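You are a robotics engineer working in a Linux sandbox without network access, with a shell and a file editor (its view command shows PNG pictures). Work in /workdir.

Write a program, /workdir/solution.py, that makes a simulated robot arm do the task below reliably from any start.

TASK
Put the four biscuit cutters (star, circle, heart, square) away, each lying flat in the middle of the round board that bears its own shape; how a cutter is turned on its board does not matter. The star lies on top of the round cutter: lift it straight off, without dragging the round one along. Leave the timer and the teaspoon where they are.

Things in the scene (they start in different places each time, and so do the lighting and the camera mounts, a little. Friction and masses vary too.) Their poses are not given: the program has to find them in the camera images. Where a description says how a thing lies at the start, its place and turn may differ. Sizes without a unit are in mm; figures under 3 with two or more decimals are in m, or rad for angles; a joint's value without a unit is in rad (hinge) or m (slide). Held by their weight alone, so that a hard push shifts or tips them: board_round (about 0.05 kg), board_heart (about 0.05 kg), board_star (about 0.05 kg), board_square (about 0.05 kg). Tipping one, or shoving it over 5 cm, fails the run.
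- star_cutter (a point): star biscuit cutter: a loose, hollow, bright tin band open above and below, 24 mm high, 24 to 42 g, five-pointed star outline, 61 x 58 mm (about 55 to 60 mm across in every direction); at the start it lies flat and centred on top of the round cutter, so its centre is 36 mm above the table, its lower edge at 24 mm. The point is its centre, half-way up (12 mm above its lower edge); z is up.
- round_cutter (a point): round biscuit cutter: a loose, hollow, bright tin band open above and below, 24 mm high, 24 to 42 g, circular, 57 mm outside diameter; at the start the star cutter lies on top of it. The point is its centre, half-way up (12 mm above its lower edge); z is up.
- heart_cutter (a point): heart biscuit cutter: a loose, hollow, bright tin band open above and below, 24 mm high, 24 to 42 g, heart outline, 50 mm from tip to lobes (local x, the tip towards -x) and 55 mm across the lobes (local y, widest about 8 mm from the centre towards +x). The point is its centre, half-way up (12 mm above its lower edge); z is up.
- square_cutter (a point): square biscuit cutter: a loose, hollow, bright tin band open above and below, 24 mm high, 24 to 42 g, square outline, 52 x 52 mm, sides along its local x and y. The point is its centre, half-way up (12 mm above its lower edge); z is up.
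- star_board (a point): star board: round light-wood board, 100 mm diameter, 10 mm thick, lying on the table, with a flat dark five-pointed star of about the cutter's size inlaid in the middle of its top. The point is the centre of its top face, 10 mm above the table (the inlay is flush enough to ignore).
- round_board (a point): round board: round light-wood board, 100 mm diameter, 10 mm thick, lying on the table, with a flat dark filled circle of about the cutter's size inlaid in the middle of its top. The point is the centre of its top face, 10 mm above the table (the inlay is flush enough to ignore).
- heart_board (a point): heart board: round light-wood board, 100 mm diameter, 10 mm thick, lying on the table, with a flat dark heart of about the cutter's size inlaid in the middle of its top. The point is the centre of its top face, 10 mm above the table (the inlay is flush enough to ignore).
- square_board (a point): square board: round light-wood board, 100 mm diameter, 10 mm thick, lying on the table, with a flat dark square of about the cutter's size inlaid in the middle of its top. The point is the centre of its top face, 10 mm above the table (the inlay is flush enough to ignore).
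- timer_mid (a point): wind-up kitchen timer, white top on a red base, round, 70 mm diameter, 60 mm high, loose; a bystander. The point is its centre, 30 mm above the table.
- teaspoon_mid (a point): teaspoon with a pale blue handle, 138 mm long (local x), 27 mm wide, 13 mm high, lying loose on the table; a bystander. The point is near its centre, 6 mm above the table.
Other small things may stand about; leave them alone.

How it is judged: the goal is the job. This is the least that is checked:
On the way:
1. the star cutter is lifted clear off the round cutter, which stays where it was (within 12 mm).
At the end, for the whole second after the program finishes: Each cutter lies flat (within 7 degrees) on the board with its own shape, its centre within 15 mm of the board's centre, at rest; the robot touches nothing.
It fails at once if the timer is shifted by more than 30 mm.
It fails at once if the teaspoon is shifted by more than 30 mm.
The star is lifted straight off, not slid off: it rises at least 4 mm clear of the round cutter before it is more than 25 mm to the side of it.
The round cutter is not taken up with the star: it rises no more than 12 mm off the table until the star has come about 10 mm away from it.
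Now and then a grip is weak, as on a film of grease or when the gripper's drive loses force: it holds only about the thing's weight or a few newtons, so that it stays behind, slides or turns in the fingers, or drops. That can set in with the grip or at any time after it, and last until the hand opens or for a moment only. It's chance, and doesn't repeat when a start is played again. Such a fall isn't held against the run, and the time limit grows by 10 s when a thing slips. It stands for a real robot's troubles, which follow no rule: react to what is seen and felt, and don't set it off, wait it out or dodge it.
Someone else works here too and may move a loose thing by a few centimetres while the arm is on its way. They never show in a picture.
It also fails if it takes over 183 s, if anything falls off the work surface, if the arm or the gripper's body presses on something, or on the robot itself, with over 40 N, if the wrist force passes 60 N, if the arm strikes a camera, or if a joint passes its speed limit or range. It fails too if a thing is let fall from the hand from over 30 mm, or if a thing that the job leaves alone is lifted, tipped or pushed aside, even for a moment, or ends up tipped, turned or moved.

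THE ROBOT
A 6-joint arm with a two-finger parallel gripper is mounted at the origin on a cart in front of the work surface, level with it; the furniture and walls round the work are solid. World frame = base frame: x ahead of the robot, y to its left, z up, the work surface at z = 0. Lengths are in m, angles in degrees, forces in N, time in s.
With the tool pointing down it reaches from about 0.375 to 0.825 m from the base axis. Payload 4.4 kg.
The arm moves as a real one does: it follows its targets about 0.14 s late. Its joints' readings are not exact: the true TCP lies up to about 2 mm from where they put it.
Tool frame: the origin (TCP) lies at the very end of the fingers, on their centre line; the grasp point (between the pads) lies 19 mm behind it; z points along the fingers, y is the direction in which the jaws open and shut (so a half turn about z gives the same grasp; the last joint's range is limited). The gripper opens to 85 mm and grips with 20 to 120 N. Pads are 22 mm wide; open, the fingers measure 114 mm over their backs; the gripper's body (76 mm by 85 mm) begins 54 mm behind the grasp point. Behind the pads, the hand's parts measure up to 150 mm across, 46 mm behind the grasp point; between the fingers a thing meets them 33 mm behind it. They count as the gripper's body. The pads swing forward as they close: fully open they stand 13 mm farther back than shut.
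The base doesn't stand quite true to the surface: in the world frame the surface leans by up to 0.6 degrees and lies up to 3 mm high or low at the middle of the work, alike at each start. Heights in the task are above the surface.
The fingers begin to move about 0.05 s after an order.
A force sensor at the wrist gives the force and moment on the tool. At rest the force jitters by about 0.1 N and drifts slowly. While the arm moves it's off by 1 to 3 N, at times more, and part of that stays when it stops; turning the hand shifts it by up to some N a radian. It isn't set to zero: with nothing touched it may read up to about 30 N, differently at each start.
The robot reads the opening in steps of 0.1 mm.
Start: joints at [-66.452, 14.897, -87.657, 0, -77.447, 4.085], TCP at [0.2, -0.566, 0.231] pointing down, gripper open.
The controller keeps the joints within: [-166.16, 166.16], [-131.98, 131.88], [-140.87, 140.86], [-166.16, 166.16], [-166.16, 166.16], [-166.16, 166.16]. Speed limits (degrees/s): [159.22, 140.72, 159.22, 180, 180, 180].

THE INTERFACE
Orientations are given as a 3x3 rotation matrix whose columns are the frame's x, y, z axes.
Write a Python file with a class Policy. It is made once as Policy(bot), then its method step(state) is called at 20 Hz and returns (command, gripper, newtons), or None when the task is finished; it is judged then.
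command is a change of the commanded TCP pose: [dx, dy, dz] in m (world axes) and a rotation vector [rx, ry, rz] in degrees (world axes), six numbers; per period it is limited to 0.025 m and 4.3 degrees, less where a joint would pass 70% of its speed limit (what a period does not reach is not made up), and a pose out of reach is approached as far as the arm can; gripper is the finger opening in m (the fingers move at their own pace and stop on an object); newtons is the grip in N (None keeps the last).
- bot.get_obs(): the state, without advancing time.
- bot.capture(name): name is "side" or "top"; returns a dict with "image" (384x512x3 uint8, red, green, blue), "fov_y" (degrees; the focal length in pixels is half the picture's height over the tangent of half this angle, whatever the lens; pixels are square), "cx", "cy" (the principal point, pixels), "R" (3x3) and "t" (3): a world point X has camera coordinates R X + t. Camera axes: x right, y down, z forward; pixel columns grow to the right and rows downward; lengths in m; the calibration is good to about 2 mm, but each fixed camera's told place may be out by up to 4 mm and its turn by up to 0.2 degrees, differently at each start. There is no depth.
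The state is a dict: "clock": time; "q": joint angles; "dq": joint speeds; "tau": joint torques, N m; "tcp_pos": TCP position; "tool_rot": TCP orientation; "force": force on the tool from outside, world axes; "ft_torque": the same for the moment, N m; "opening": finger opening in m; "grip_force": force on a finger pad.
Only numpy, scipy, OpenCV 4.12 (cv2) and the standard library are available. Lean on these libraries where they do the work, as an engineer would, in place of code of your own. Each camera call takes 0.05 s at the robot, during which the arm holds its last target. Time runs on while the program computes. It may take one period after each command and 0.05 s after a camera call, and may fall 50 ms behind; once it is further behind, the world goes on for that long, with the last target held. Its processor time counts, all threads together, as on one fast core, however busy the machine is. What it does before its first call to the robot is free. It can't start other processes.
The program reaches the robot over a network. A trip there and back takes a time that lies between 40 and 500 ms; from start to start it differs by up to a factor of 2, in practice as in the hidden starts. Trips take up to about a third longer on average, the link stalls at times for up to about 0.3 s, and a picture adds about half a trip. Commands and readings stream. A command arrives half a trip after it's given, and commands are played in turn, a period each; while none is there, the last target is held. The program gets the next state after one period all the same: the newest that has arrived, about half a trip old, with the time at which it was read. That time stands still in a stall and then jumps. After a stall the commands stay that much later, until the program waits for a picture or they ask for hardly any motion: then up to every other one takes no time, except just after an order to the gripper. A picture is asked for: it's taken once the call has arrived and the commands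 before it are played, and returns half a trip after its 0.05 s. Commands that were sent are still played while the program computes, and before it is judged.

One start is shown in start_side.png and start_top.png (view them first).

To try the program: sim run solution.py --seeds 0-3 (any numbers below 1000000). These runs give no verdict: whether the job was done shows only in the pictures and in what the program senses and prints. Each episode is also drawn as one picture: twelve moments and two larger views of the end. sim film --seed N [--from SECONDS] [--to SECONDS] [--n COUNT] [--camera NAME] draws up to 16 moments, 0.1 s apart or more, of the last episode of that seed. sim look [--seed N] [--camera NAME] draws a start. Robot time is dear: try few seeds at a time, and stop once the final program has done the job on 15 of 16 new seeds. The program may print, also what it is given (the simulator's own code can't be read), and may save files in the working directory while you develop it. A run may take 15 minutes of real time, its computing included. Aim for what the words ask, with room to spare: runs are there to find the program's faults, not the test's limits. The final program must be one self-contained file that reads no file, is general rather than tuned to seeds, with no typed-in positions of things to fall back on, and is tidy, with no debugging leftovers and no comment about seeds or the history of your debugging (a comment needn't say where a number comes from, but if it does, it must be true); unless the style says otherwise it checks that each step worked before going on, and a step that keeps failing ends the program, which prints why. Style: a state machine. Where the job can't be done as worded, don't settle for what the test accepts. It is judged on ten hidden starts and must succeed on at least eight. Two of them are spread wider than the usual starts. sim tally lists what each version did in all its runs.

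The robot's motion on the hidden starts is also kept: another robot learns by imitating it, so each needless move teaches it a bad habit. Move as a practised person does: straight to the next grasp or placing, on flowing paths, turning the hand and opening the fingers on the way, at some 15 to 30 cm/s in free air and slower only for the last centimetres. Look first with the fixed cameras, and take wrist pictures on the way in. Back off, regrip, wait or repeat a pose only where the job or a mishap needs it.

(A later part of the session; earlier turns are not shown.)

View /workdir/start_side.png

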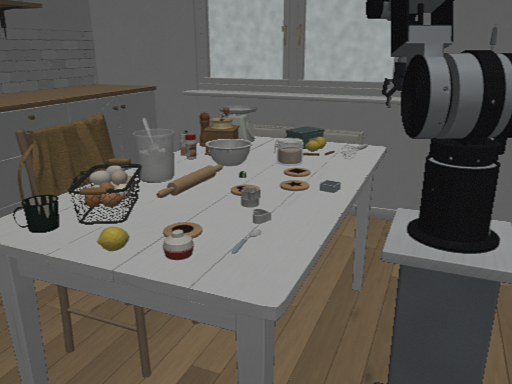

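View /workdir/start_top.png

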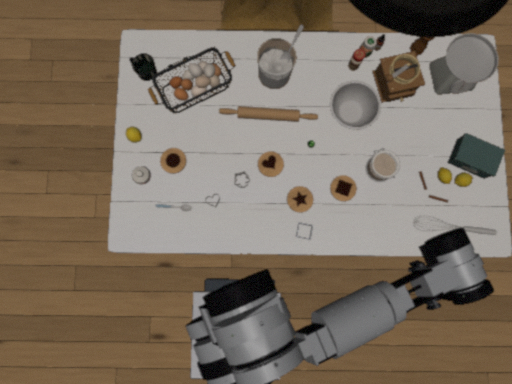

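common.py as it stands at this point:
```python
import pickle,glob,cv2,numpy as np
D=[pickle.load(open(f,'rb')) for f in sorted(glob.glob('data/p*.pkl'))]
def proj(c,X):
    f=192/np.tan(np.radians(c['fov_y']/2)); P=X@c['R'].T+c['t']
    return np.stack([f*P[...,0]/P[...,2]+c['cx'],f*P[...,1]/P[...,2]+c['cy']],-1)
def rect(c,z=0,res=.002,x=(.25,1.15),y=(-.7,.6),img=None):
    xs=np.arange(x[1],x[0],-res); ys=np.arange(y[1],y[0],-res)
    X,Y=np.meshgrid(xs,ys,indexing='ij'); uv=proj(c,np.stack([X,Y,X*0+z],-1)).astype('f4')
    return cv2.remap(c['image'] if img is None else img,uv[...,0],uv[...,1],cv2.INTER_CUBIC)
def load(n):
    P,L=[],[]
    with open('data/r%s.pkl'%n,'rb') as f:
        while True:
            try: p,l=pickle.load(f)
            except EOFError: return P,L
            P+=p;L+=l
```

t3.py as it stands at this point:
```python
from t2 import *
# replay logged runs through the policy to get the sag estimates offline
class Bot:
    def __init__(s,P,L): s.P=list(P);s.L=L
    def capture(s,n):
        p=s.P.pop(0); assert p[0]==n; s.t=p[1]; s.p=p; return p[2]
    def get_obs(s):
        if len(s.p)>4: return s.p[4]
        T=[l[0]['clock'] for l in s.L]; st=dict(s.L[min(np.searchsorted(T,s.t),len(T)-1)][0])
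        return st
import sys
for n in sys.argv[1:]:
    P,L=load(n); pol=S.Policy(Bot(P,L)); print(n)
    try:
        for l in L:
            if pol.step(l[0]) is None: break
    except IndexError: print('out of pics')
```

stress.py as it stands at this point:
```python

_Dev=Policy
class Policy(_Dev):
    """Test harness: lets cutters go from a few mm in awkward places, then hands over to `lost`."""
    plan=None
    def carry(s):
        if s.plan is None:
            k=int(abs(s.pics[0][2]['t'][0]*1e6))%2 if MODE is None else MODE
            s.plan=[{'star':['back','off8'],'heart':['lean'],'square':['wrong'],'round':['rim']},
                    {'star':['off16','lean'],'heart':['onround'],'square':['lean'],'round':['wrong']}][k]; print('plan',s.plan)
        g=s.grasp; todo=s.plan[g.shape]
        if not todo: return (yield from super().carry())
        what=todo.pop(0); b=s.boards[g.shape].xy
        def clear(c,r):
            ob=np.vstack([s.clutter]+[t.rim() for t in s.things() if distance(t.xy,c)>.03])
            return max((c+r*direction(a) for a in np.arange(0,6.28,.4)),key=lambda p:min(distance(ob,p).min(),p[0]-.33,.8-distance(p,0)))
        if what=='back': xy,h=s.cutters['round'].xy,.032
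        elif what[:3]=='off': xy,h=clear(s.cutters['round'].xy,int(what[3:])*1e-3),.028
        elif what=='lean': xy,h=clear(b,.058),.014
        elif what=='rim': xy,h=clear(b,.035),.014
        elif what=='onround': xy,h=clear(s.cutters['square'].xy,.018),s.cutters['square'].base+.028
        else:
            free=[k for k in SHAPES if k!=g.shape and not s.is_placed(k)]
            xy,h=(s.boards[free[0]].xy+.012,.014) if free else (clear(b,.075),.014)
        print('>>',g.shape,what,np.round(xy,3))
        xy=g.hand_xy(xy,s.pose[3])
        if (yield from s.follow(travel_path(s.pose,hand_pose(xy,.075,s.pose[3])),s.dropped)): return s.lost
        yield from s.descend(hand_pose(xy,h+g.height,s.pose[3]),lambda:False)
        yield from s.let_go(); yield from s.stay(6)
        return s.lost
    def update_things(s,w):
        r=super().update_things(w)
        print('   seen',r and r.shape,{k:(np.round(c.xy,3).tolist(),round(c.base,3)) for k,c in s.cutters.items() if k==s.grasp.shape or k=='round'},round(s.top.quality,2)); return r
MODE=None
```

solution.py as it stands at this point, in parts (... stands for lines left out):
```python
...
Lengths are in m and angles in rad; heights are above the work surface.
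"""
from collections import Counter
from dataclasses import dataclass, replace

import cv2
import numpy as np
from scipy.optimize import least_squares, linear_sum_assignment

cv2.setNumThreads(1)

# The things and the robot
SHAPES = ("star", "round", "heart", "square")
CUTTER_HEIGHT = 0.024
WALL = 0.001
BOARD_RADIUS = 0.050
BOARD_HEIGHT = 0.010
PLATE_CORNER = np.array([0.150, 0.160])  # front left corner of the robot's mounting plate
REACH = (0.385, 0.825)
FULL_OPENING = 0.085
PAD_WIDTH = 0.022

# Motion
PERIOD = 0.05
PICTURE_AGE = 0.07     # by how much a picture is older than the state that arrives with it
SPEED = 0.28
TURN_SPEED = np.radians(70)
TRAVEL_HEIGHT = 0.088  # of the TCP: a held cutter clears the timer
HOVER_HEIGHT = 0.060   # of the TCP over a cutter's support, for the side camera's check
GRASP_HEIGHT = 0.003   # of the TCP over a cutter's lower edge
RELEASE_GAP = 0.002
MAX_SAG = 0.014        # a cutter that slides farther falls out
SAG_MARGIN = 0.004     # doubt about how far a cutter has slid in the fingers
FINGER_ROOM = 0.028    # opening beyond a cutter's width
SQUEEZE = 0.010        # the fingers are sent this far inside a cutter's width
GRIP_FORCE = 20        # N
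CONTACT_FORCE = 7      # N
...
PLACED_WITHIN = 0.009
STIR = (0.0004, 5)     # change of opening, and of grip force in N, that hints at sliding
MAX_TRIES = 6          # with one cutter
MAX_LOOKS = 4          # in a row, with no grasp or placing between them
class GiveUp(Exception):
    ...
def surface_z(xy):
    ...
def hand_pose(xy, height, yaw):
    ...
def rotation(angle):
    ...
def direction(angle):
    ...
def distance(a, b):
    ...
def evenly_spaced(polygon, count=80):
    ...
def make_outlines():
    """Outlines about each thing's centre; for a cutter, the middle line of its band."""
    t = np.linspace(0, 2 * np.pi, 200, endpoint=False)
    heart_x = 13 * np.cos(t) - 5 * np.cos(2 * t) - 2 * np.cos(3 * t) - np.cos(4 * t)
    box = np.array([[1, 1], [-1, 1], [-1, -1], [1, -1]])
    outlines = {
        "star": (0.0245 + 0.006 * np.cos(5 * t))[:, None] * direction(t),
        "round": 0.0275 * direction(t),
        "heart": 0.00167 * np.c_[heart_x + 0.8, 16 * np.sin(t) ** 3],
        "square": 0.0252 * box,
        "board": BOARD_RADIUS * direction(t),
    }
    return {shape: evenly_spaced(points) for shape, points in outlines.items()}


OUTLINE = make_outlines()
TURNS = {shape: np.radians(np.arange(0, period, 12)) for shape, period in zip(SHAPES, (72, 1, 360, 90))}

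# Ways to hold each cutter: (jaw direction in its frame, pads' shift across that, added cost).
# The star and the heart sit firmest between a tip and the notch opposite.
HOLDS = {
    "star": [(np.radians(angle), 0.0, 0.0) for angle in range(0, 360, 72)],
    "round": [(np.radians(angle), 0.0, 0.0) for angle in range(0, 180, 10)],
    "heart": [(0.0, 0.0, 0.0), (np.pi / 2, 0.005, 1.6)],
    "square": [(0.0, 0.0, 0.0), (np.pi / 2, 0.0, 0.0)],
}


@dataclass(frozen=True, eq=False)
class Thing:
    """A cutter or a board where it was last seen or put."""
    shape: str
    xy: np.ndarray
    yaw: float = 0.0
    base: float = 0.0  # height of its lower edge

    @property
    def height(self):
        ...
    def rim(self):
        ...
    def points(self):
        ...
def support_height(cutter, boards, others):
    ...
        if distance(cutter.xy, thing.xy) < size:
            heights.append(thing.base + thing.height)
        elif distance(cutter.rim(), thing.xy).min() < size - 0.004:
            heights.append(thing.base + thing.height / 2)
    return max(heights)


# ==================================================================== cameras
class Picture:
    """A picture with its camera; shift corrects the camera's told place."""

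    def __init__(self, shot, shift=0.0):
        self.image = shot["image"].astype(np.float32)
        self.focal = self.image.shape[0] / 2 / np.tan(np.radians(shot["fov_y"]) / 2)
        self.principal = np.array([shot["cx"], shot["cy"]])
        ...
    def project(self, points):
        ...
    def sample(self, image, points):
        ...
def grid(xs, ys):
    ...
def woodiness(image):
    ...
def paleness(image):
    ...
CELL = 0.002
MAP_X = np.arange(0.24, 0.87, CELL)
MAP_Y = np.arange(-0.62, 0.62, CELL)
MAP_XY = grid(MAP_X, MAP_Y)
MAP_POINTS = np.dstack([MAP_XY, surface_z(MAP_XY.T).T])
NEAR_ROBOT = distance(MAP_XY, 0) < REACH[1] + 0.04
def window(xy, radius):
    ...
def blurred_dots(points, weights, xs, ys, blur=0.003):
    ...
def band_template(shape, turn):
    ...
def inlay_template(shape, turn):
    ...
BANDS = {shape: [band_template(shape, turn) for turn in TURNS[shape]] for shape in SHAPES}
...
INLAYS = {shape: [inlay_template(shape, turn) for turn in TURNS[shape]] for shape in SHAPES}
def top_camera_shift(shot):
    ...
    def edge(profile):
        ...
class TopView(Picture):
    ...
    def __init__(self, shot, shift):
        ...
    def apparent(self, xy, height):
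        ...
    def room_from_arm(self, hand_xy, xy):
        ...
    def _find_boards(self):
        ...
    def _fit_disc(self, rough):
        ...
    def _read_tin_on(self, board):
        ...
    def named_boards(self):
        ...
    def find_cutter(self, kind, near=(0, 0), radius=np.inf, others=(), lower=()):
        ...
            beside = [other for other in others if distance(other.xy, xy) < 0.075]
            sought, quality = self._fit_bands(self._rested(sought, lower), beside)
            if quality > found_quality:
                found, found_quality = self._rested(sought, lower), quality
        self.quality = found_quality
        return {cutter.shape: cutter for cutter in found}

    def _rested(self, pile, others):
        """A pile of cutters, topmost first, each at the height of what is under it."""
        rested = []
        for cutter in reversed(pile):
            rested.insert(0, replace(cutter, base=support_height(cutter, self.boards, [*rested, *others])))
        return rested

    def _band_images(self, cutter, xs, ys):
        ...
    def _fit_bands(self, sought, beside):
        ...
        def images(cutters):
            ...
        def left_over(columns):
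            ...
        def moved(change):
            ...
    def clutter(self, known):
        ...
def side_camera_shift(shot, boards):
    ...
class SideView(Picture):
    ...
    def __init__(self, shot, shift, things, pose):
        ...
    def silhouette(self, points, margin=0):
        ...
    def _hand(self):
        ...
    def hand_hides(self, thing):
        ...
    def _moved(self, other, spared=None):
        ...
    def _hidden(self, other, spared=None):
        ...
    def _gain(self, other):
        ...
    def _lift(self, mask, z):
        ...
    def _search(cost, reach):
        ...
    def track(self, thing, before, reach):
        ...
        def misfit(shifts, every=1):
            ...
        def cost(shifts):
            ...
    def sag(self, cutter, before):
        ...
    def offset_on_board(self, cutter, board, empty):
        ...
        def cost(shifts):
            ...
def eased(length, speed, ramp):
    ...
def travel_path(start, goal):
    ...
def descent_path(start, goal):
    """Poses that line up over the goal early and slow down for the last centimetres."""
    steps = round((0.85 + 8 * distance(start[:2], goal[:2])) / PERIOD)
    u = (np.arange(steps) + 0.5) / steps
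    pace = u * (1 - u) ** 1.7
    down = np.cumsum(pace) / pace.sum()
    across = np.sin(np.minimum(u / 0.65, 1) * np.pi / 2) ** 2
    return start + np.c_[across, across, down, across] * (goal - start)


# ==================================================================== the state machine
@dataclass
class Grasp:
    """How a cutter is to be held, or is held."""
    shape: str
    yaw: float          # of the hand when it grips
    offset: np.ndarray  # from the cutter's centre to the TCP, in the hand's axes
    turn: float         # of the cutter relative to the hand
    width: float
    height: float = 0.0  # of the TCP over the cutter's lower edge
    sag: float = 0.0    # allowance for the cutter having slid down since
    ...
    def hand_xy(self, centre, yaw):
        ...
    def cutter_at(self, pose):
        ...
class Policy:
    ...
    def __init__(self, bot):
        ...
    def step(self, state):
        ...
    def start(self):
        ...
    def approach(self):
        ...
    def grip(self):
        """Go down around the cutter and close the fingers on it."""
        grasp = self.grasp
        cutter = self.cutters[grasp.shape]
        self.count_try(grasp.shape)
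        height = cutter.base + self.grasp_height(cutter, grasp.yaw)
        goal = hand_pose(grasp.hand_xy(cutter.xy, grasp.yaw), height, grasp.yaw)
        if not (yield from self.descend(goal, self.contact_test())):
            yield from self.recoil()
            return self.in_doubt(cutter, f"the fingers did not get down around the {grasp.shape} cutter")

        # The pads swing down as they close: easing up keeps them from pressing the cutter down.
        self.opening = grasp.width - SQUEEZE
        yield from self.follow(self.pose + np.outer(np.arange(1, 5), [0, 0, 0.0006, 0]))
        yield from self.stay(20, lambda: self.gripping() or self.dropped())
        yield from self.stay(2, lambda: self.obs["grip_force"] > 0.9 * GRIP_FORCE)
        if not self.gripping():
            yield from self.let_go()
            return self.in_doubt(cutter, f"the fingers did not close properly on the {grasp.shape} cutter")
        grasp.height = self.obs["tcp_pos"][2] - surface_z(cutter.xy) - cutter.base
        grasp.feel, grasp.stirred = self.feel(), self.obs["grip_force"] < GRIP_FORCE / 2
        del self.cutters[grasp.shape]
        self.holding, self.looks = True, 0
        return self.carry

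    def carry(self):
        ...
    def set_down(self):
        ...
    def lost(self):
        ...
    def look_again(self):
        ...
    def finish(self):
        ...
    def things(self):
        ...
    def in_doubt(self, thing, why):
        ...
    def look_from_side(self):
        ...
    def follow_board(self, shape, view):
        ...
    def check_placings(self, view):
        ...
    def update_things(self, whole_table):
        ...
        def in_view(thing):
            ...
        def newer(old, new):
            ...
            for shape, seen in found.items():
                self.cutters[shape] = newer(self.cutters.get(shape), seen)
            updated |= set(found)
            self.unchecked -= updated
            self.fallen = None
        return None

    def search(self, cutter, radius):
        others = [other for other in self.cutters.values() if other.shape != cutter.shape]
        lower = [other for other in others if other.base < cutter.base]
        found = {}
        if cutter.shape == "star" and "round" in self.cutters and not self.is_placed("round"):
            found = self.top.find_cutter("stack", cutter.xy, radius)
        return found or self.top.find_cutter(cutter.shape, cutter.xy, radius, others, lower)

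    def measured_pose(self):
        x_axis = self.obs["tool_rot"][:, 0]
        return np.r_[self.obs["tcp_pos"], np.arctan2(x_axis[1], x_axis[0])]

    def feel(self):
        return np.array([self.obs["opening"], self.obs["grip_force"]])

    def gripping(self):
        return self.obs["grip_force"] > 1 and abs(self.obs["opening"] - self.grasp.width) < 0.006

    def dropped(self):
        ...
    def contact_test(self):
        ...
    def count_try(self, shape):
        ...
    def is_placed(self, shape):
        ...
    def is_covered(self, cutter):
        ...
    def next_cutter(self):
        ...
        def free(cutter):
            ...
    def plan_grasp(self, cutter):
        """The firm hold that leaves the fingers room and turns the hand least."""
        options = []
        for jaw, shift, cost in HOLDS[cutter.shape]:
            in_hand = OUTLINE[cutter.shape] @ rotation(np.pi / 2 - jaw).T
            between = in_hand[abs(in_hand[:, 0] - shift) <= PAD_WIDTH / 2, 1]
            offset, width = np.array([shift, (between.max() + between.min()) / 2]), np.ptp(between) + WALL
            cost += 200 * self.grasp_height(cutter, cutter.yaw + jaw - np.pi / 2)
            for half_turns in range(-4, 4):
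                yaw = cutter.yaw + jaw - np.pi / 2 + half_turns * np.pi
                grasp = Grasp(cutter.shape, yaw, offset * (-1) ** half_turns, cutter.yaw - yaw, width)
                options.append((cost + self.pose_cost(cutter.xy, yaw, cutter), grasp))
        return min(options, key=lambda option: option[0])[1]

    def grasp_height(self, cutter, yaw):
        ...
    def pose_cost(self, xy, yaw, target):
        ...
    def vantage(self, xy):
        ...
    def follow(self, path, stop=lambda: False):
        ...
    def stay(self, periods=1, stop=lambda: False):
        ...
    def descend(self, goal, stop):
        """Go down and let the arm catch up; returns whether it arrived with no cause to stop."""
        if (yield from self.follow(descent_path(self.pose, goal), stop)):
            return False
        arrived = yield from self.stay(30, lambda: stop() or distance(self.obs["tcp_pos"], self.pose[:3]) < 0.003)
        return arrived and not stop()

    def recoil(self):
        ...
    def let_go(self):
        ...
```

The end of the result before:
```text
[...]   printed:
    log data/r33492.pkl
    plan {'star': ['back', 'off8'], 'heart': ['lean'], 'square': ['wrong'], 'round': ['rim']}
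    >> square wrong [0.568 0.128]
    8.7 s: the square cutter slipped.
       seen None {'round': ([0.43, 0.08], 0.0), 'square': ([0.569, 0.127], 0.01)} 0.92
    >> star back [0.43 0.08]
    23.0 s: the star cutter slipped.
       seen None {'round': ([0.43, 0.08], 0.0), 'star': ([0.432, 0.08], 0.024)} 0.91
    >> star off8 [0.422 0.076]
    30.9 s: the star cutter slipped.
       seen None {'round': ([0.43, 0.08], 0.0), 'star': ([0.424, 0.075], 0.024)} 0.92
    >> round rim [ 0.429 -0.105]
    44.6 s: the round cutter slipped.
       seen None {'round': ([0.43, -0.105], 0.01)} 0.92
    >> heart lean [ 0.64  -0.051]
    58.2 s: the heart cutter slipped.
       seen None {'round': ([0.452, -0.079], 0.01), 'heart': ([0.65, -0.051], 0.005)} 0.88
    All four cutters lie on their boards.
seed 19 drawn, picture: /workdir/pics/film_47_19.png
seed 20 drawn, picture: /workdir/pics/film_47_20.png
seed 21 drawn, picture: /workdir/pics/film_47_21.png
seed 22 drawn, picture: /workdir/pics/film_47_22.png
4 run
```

```bash
cd /workdir; python3 - <<'E'
from common import *
import solution as S
P,L=load(36008)
for st,p,o,n in L:
    if 28.2<st['clock']<31 : print(round(st['clock'],2),n,np.round(p[:3]*1e3,1),round(np.degrees(p[3])),np.round(st['tcp_pos']*1e3,1),np.round(st['q']),'F',np.round(st['force']-L[0][0]['force'],1)) if int(st['clock']*20)%4==0 else 0
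t=[np.round(l[0]['clock'],1) for l in L]
for k in range(0,len(L)//2,14): st,p,o,n=L[k]; print(t[k],n,np.round((p[:3]-st['tcp_pos'])*1e3),np.round(st['q']),round(np.hypot(*p[:2]),3))
P,L=load(16371); ims=[]
for k in (2,4,5):
  c=P[k][2]; 
print([p[0] for p in P])
c=[p for p in P if p[0]=='top'][-1][2]; u=proj(c,np.array([.471,-.325,.03])).astype(int)
cv2.imwrite('pics/a.png',cv2.resize(c['image'][u[1]-20:u[1]+20,u[0]-20:u[0]+20,::-1],None,fx=16,fy=16,interpolation=cv2.INTER_CUBIC))
E
```

View /workdir/pics/a.png

View /workdir/pics/film_47_19.png

```text
28.43 grip [421.6 178.5  71.2] -114 [423.4 162.5  81.5] [  25.    4. -118.    2.  -59.  136.] F [0.7 0.6 0.1]
28.62 grip [421.6 178.5  49.2] -114 [428.1 163.4  79.7] [  25.    4. -118.    2.  -58.  136.] F [0.8 0.1 1. ]
28.82 grip [421.6 178.5  32.1] -114 [426.6 162.2  58.2] [  25.    6. -119.    2.  -56.  136.] F [-0.1  0.7  0.2]
29.02 grip [421.6 178.5  26.1] -114 [422.8 160.   34. ] [  25.    8. -120.    2.  -53.  136.] F [-0.6  0.4  0.2]
29.23 grip [421.6 178.5  26. ] -114 [423.9 160.3  25.6] [  25.    9. -120.    2.  -52.  136.] F [ 0.4 -0.4  0.1]
29.43 grip [421.6 178.5  26. ] -114 [424.9 160.8  25.6] [  25.    9. -120.    2.  -52.  136.] F [0.2 0.2 0.3]
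29.62 grip [421.6 178.5  26. ] -114 [425.  160.8  25.6] [  25.    9. -120.    2.  -52.  136.] F [0.  0.1 0.1]
29.82 grip [421.6 178.5  26. ] -114 [425.  160.8  25.6] [  25.    9. -120.    2.  -52.  136.] F [-0.  -0.1  0.5]
30.02 grip [421.6 178.5  26. ] -114 [424.9 161.3  25.9] [  25.    9. -120.    2.  -52.  136.] F [0.1 0.1 0.8]
30.23 grip [421.6 178.5  26. ] -114 [425.3 161.5  26.5] [  25.    9. -120.    2.  -52.  136.] F [ 0.  -0.1  0.4]
30.43 grip [421.6 178.5  26. ] -114 [425.4 161.5  26.5] [  25.    9. -120.    2.  -52.  136.] F [-0.1 -0.1  0.1]
30.62 grip [421.6 178.5  27.5] -114 [425.3 161.5  26.5] [  25.    9. -120.    2.  -52.  136.] F [-0.2 -0.   0.1]
30.82 look_again [421.6 178.5  31.4] -114 [424.5 161.1  26. ] [  25.    9. -120.    2.  -52.  136.] F [-0.1 -0.2  0.1]
0.0 approach [ 0.  0. -0.] [-66.  15. -88.   0. -77.   4.] 0.6
1.3 approach [ 45.  57. -17.] [-61.  11. -93.   0. -76.  17.] 0.54
2.0 approach [ 40.  54. -63.] [ -41.    5. -107.    0.  -67.   56.] 0.508
3.0 grip [ -2.   2. -30.] [ -31.   13. -112.    0.  -55.   74.] 0.509
3.7 grip [ 0. -0.  2.] [ -31.   18. -112.    0.  -50.   74.] 0.509
4.4 carry [ 9. 10. 47.] [ -31.   15. -112.    0.  -53.   74.] 0.505
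5.1 carry [20. 71. -6.] [ -17.    7. -113.    0.  -59.   88.] 0.492
5.8 carry [25. 69. -5.] [   4.   10. -110.    0.  -60.  110.] 0.547
6.5 carry [26. 69. -6.] [ 21.  23. -94.   0. -63. 126.] 0.656
7.2 carry [  1.   1. -14.] [ 30.  37. -76.   0. -67. 135.] 0.703
7.9 carry [ 2.  1. -2.] [ 30.  42. -77.   0. -62. 135.] 0.703
8.6 lost [0. 0. 0.] [ 30.  42. -77.   0. -62. 135.] 0.703
9.3 look_again [-11.  -1.  44.] [ 30.  40. -77.   0. -63. 135.] 0.69
10.0 look_again [-65. -11.  -8.] [ 33.  21. -96.   0. -62. 135.] 0.533
11.1 approach [52. 10.  2.] [  37.   12. -108.    0.  -60.  136.] 0.572
11.8 approach [25.  2. -8.] [ 31.  34. -81.   0. -65. 136.] 0.703
12.6 grip [ -5.  -3. -30.] [ 30.  40. -76.   0. -63. 136.] 0.703
13.3 carry [0. 1. 6.] [ 30.  42. -77.   0. -61. 136.] 0.703
14.0 carry [ -5. -59.  10.] [ 29.  37. -77.   0. -66. 136.] 0.673
14.7 carry [ -3. -74.  -5.] [ 15.  27. -89.   0. -65. 125.] 0.621
15.4 carry [ -1. -80.  -5.] [ -2.  24. -92.   0. -64. 111.] 0.629
16.1 set_down [  2. -12. -13.] [-19.  30. -86.   0. -64.  98.] 0.659
17.0 set_down [ -2.   0. -15.] [-20.  35. -85.   0. -60.  97.] 0.659
17.7 approach [-1.  0. 32.] [-20.  36. -86.   0. -58.  97.] 0.659
18.4 approach [-39.  66. -14.] [-16.  24. -93.   0. -63. 116.] 0.557
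19.3 grip [ -3.   2. -29.] [  -9.   16. -107.    0.  -57.  148.] 0.535
20.0 grip [1. 0. 1.] [  -9.   21. -108.    0.  -51.  148.] 0.535
20.7 carry [ 4.  3. 46.] [  -9.   20. -108.    0.  -52.  148.] 0.536
21.4 carry [23. 67. -7.] [   0.   15. -104.    0.  -61.  157.] 0.577
22.1 carry [-1. 21. -8.] [ 12.  25. -92.   2. -62. 166.] 0.619
22.8 carry [-2. 17. -8.] [ 12.  30. -93.   2. -57. 166.] 0.619
23.5 carry [-3. 16.  1.] [ 12.  31. -93.   2. -56. 166.] 0.619
24.2 carry [-3. 16. -0.] [ 12.  31. -93.   2. -56. 166.] 0.619
24.9 lost [-2. 17. -0.] [ 12.  31. -93.   2. -56. 166.] 0.619
25.6 look_again [-4. 17. 36.] [ 12.  30. -93.   2. -57. 166.] 0.618
26.3 look_again [-61.  54.  -8.] [  18.   18. -100.    2.  -62.  166.] 0.531
27.4 approach [-16.   9.   2.] [  25.   11. -109.    2.  -60.  166.] 0.502
28.1 grip [-4. 11. -1.] [  25.    4. -118.    2.  -59.  140.] 0.458
29.0 grip [ -2.  18. -12.] [  25.    8. -119.    2.  -54.  136.] 0.458
29.7 grip [-3. 18.  0.] [  25.    9. -120.    2.  -52.  136.] 0.458
30.4 grip [-4. 17. -1.] [  25.    9. -120.    2.  -52.  136.] 0.458
['top', 'side', 'side', 'top', 'top', 'top', 'top']
```

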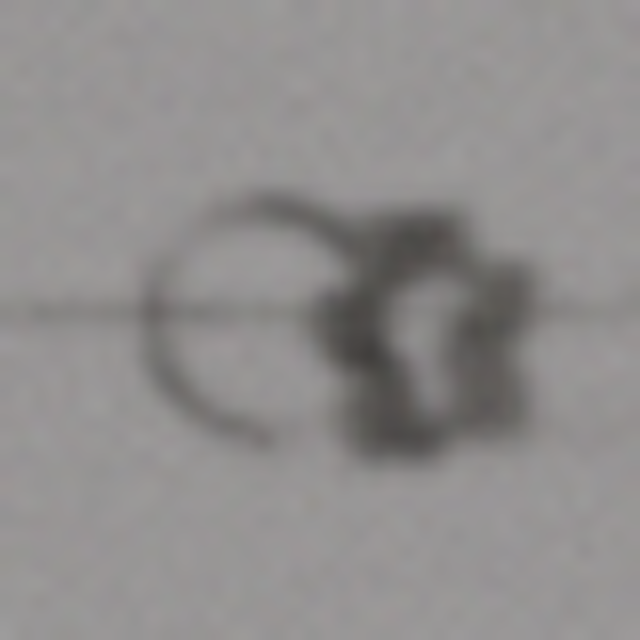

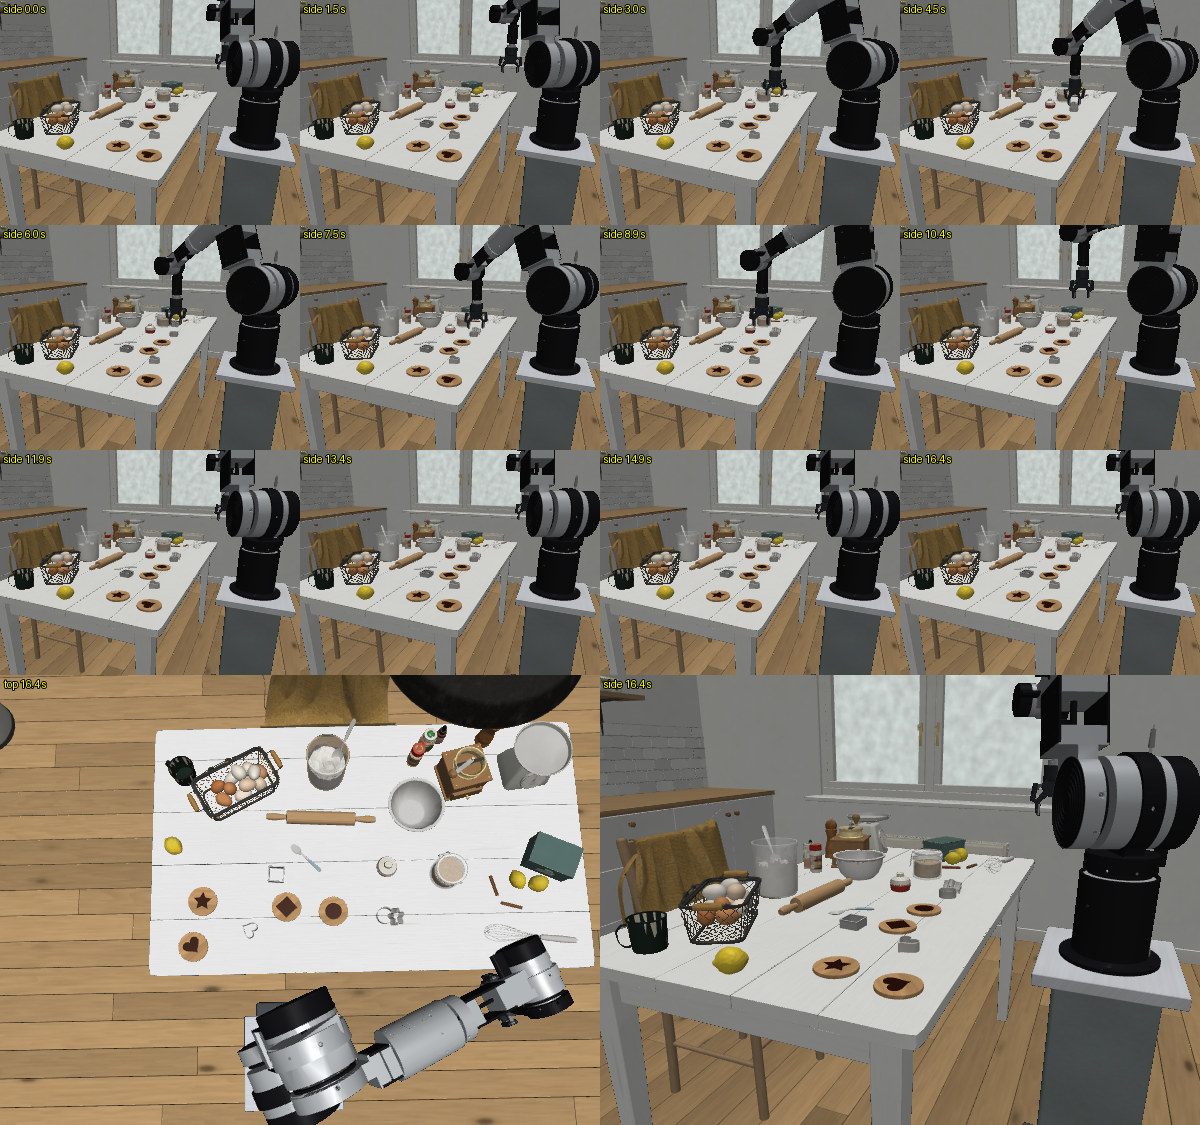

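```bash
cd /workdir; python3 - <<'E'
s=open('solution.py').read()
def rep(a,b):
    global s
    assert s.count(a)==1,a
    s=s.replace(a,b)
rep("TURN_SPEED = np.radians(70)","TURN_SPEED = np.radians(62)")
rep('''    base: float = 0.0  # height of its lower edge
''','''    base: float = 0.0  # height of its lower edge
    hang: float = 0.0  # for a cutter leaning on another: how far its low side is below that
''')
rep('''# ==================================================================== cameras
''','''def leaning(shape, xy, prop):
    """A cutter that leans on another; its yaw is the way it slopes down."""
    rise = CUTTER_HEIGHT - GRASP_HEIGHT
    return Thing(shape, xy, np.arctan2(*(xy - prop.xy)[::-1]), prop.base + rise, rise)


# ==================================================================== cameras
''')
rep('''    def _rested(self''','''    def find_leaning(self, shape, prop, clutter):
        """Look beside a cutter for the broad dark walls of another that leans on it steeply."""
        area = window(self.apparent(prop.xy, CUTTER_HEIGHT), 0.085)
        points = MAP_XY[area].reshape(-1, 2)
        explained = np.vstack([self.apparent(prop.rim(), prop.base + CUTTER_HEIGHT / 2), clutter])
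        dark = (self.tin[area].ravel() > 0.15) & (KDTree(explained).query(points)[0] > 0.005)
        dark = cv2.morphologyEx(np.uint8(dark).reshape(self.tin[area].shape), cv2.MORPH_OPEN, np.ones((3, 3)))
        _, labels = cv2.connectedComponents(cv2.dilate(dark, np.ones((9, 9))))
        if dark.sum() < 120:
            return {}
        walls = MAP_XY[area][(dark > 0) & (labels == np.bincount(labels[dark > 0]).argmax())]
        centre, radius = cv2.minEnclosingCircle(np.float32(1000 * walls))
        xy = self.apparent(np.array(centre) / 1000, -prop.base - CUTTER_HEIGHT)
        return {shape: leaning(shape, xy, prop)} if 24 < radius < 44 and distance(xy, prop.xy) < 0.055 else {}

    def _rested(self''')
rep("from scipy.optimize import least_squares, linear_sum_assignment\n","from scipy.optimize import least_squares, linear_sum_assignment\nfrom scipy.spatial import KDTree\n")
rep('''        found = {}
        if cutter.shape == "star" and "round" in self.cutters and not self.is_placed("round"):
            found = self.top.find_cutter("stack", cutter.xy, radius)
        return found or self.top.find_cutter(cutter.shape, cutter.xy, radius, others, lower)
''','''        if cutter.shape == "star" and "round" in self.cutters and not self.is_placed("round"):
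            if stack := self.top.find_cutter("stack", cutter.xy, radius):
                return stack
        found = self.top.find_cutter(cutter.shape, cutter.xy, radius, others, lower)
        for prop in lower:
            seen = found.get(cutter.shape)
            if seen and seen.base == prop.base + CUTTER_HEIGHT / 2:
                return {seen.shape: leaning(seen.shape, seen.xy, prop)}
            if not seen and distance(prop.xy, cutter.xy) < radius:
                found = self.top.find_leaning(cutter.shape, prop, self.clutter)
        return found
''')
rep('''    def search(self, cutter, radius):
''','''    def search(self, cutter, radius):
        """Find a cutter near its last place: on the round one, lying flat, or leaning on another."""
''')
rep('''        options = []
        for jaw, shift, cost in HOLDS[cutter.shape]:
            in_hand = OUTLINE[cutter.shape] @''','''        # A leaning cutter is held across its slope, where it is about as wide as the round one.
        outline, holds, slack = ((OUTLINE["round"], [(np.pi / 2, 0.0, 0.0)], 0.018) if cutter.hang
                                 else (OUTLINE[cutter.shape], HOLDS[cutter.shape], 0.006))
        options = []
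        for jaw, shift, cost in holds:
            in_hand = outline @''')
rep("cutter.yaw - yaw, width)","cutter.yaw - yaw, width, slack)")
rep("    width: float\n","    width: float\n    slack: float        # by how much the true width may differ\n")
rep("        self.opening = grasp.width - SQUEEZE\n","        self.opening = grasp.width - grasp.slack - SQUEEZE / 2\n")
rep("lambda: self.gripping() or self.dropped())",'lambda: self.gripping() or self.obs["opening"] < self.opening + 0.002)')
rep("- self.grasp.width) < 0.006","- self.grasp.width) < self.grasp.slack")
rep("surface_z(cutter.xy) - cutter.base\n",'surface_z(cutter.xy) - cutter.base + cutter.hang\n        grasp.width = self.obs["opening"]\n        self.opening = grasp.width - SQUEEZE\n')
rep('''        arrived = yield from self.stay(30, lambda: stop() or distance(self.obs["tcp_pos"], self.pose[:3]) < 0.003)
        return arrived and not stop()
''','''        if (yield from self.stay(30, lambda: stop() or distance(self.obs["tcp_pos"], self.pose[:3]) < 0.003)):
            return not stop()
        # The controller has cut the move short, so its target is where the arm stands.
        self.pose = np.r_[self.obs["tcp_pos"], self.pose[3]]
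        return False
''')
open('solution.py','w').write(s)
s=open('stress.py').read()
s=s.replace("""        xy=g.hand_xy(xy,s.pose[3])
        if (yield from s.follow(travel_path(s.pose,hand_pose(xy,.075,s.pose[3])),s.dropped))""","""        az=np.arctan2(xy[1],xy[0]); yaw=np.clip(s.pose[3],az-2.4,az+2.4); xy=g.hand_xy(xy,yaw)
        if (yield from s.follow(travel_path(s.pose,hand_pose(xy,.075,yaw)),s.dropped))""")
s=s.replace("s.plan=[{'star':['back','off8'],'heart':['lean'],'square':['wrong'],'round':['rim']},","s.plan=[{'star':['off26'],'heart':['lean2'],'square':[],'round':[]},")
s=s.replace("{'star':['off16','lean'],'heart':['onround'],'square':['lean'],'round':['wrong']}]","{'star':['off16'],'heart':[],'square':['lean2'],'round':[]}]")
s=s.replace("        elif what=='rim'","        elif what=='lean2':\n            o=s.cutters['heart' if g.shape=='square' else 'square']; xy,h=clear(o.xy,.034),o.base+.027\n        elif what=='rim'")
s=s.replace("round(c.base,3))","round(c.base,3),c.hang)")
open('stress.py','w').write(s)
E
python3 t3.py 16371 2>&1 | tail -3
cat solution.py devtail.py stress.py > st.py; sim run st.py --seeds 19,20,23,24 | tee out.txt | grep -v "sag [0-]"
```

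```text
    p=s.P.pop(0); assert p[0]==n; s.t=p[1]; s.p=p; return p[2]
                         ^^^^^^^
AssertionError
seed 19: ran (48.33 s, 0.4 s of it while the program computed)
  peaks (forces smoothed over 0.04 s; joint_speed as a share of its limit): {'wrist_N': 7.34, 'joint_speed': 0.39}
  printed:
    log data/r16371.pkl
    plan {'star': ['off16'], 'heart': [], 'square': ['lean2'], 'round': []}
    >> star off16 [ 0.471 -0.332]
    7.1 s: the star cutter slipped.
       seen None {'round': ([0.476, -0.317], 0.0, 0.0), 'star': ([0.468, -0.351], 0.021, 0.021)} 0.79
       sag None False
    >> square lean2 [0.414 0.346]
    30.7 s: the square cutter slipped.
       seen None {'round': ([0.476, -0.317], 0.0, 0.0), 'square': ([0.447, 0.364], 0.0, 0.0)} 0.93
       sag None False
    All four cutters lie on their boards.
seed 20: ran (41.9 s, 0.59 s of it while the program computed)
  peaks (forces smoothed over 0.04 s; joint_speed as a share of its limit): {'wrist_N': 8.39, 'joint_speed': 0.48}; upsets: ['board_star was moved 26 mm at 20.2 s']
  printed:
    log data/r36008.pkl
    plan {'star': ['off26'], 'heart': ['lean2'], 'square': [], 'round': []}
    >> heart lean2 [ 0.572 -0.262]
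    12.6 s: the heart cutter slipped.
       seen None {'round': ([0.417, 0.182], 0.0, 0.0), 'heart': ([0.541, -0.246], 0.005, 0.0)} 0.91
    >> star off26 [0.443 0.182]
    27.9 s: the star cutter slipped.
       seen None {'round': ([0.417, 0.182], 0.0, 0.0), 'star': ([0.458, 0.193], 0.021, 0.021)} 0.88
       sag None False
       sag None True
    39.1 s: the star cutter does not show in the middle of its board.
       seen None {'round': ([0.574, 0.308], 0.01, 0.0)} 0.89
    Giving up: the cutters left block each other.
seed 23: ran (16.6 s, 1.38 s of it while the program computed)
  peaks (forces smoothed over 0.04 s; joint_speed as a share of its limit): {'wrist_N': 5.97, 'joint_speed': 0.26}
  printed:
    log data/r60857.pkl
    plan {'star': ['off16'], 'heart': [], 'square': ['lean2'], 'round': []}
    >> star off16 [ 0.576 -0.392]
    7.0 s: the star cutter slipped.
       seen star {'round': ([0.581, -0.377], 0.0, 0.0)} 0.55
       seen star {'round': ([0.581, -0.377], 0.0, 0.0)} 0.55
       seen star {'round': ([0.581, -0.377], 0.0, 0.0)} 0.55
       seen star {'round': ([0.581, -0.377], 0.0, 0.0)} 0.55
    Giving up: the star near [ 0.58 -0.39] could not be made out in 4 looks.
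seed 24: ran (27.53 s, 1.05 s of it while the program computed)
  peaks (forces smoothed over 0.04 s; joint_speed as a share of its limit): {'wrist_N': 7.63, 'joint_speed': 0.27}; upsets: ['board_star was moved 35 mm at 5.6 s']
  printed:
    log data/r12326.pkl
    plan {'star': ['off26'], 'heart': ['lean2'], 'square': [], 'round': []}
    9.0 s: the star cutter seems to have moved.
       seen None {'star': ([0.554, 0.098], 0.024, 0.0), 'round': ([0.554, 0.101], 0.0, 0.0)} 0.91
    >> heart lean2 [ 0.53  -0.093]
    17.6 s: the heart cutter slipped.
       seen heart {'round': ([0.554, 0.101], 0.0, 0.0)} 0.55
       seen heart {'round': ([0.554, 0.101], 0.0, 0.0)} 0.55
       seen heart {'round': ([0.554, 0.101], 0.0, 0.0)} 0.55
       seen heart {'round': ([0.554, 0.101], 0.0, 0.0)} 0.55
    Giving up: the heart near [ 0.53 -0.1 ] could not be made out in 4 looks.
seed 19 drawn, picture: /workdir/pics/film_51_19.png
seed 20 drawn, picture: /workdir/pics/film_51_20.png
seed 23 drawn, picture: /workdir/pics/film_51_23.png
seed 24 drawn, picture: /workdir/pics/film_51_24.png
4 run
```

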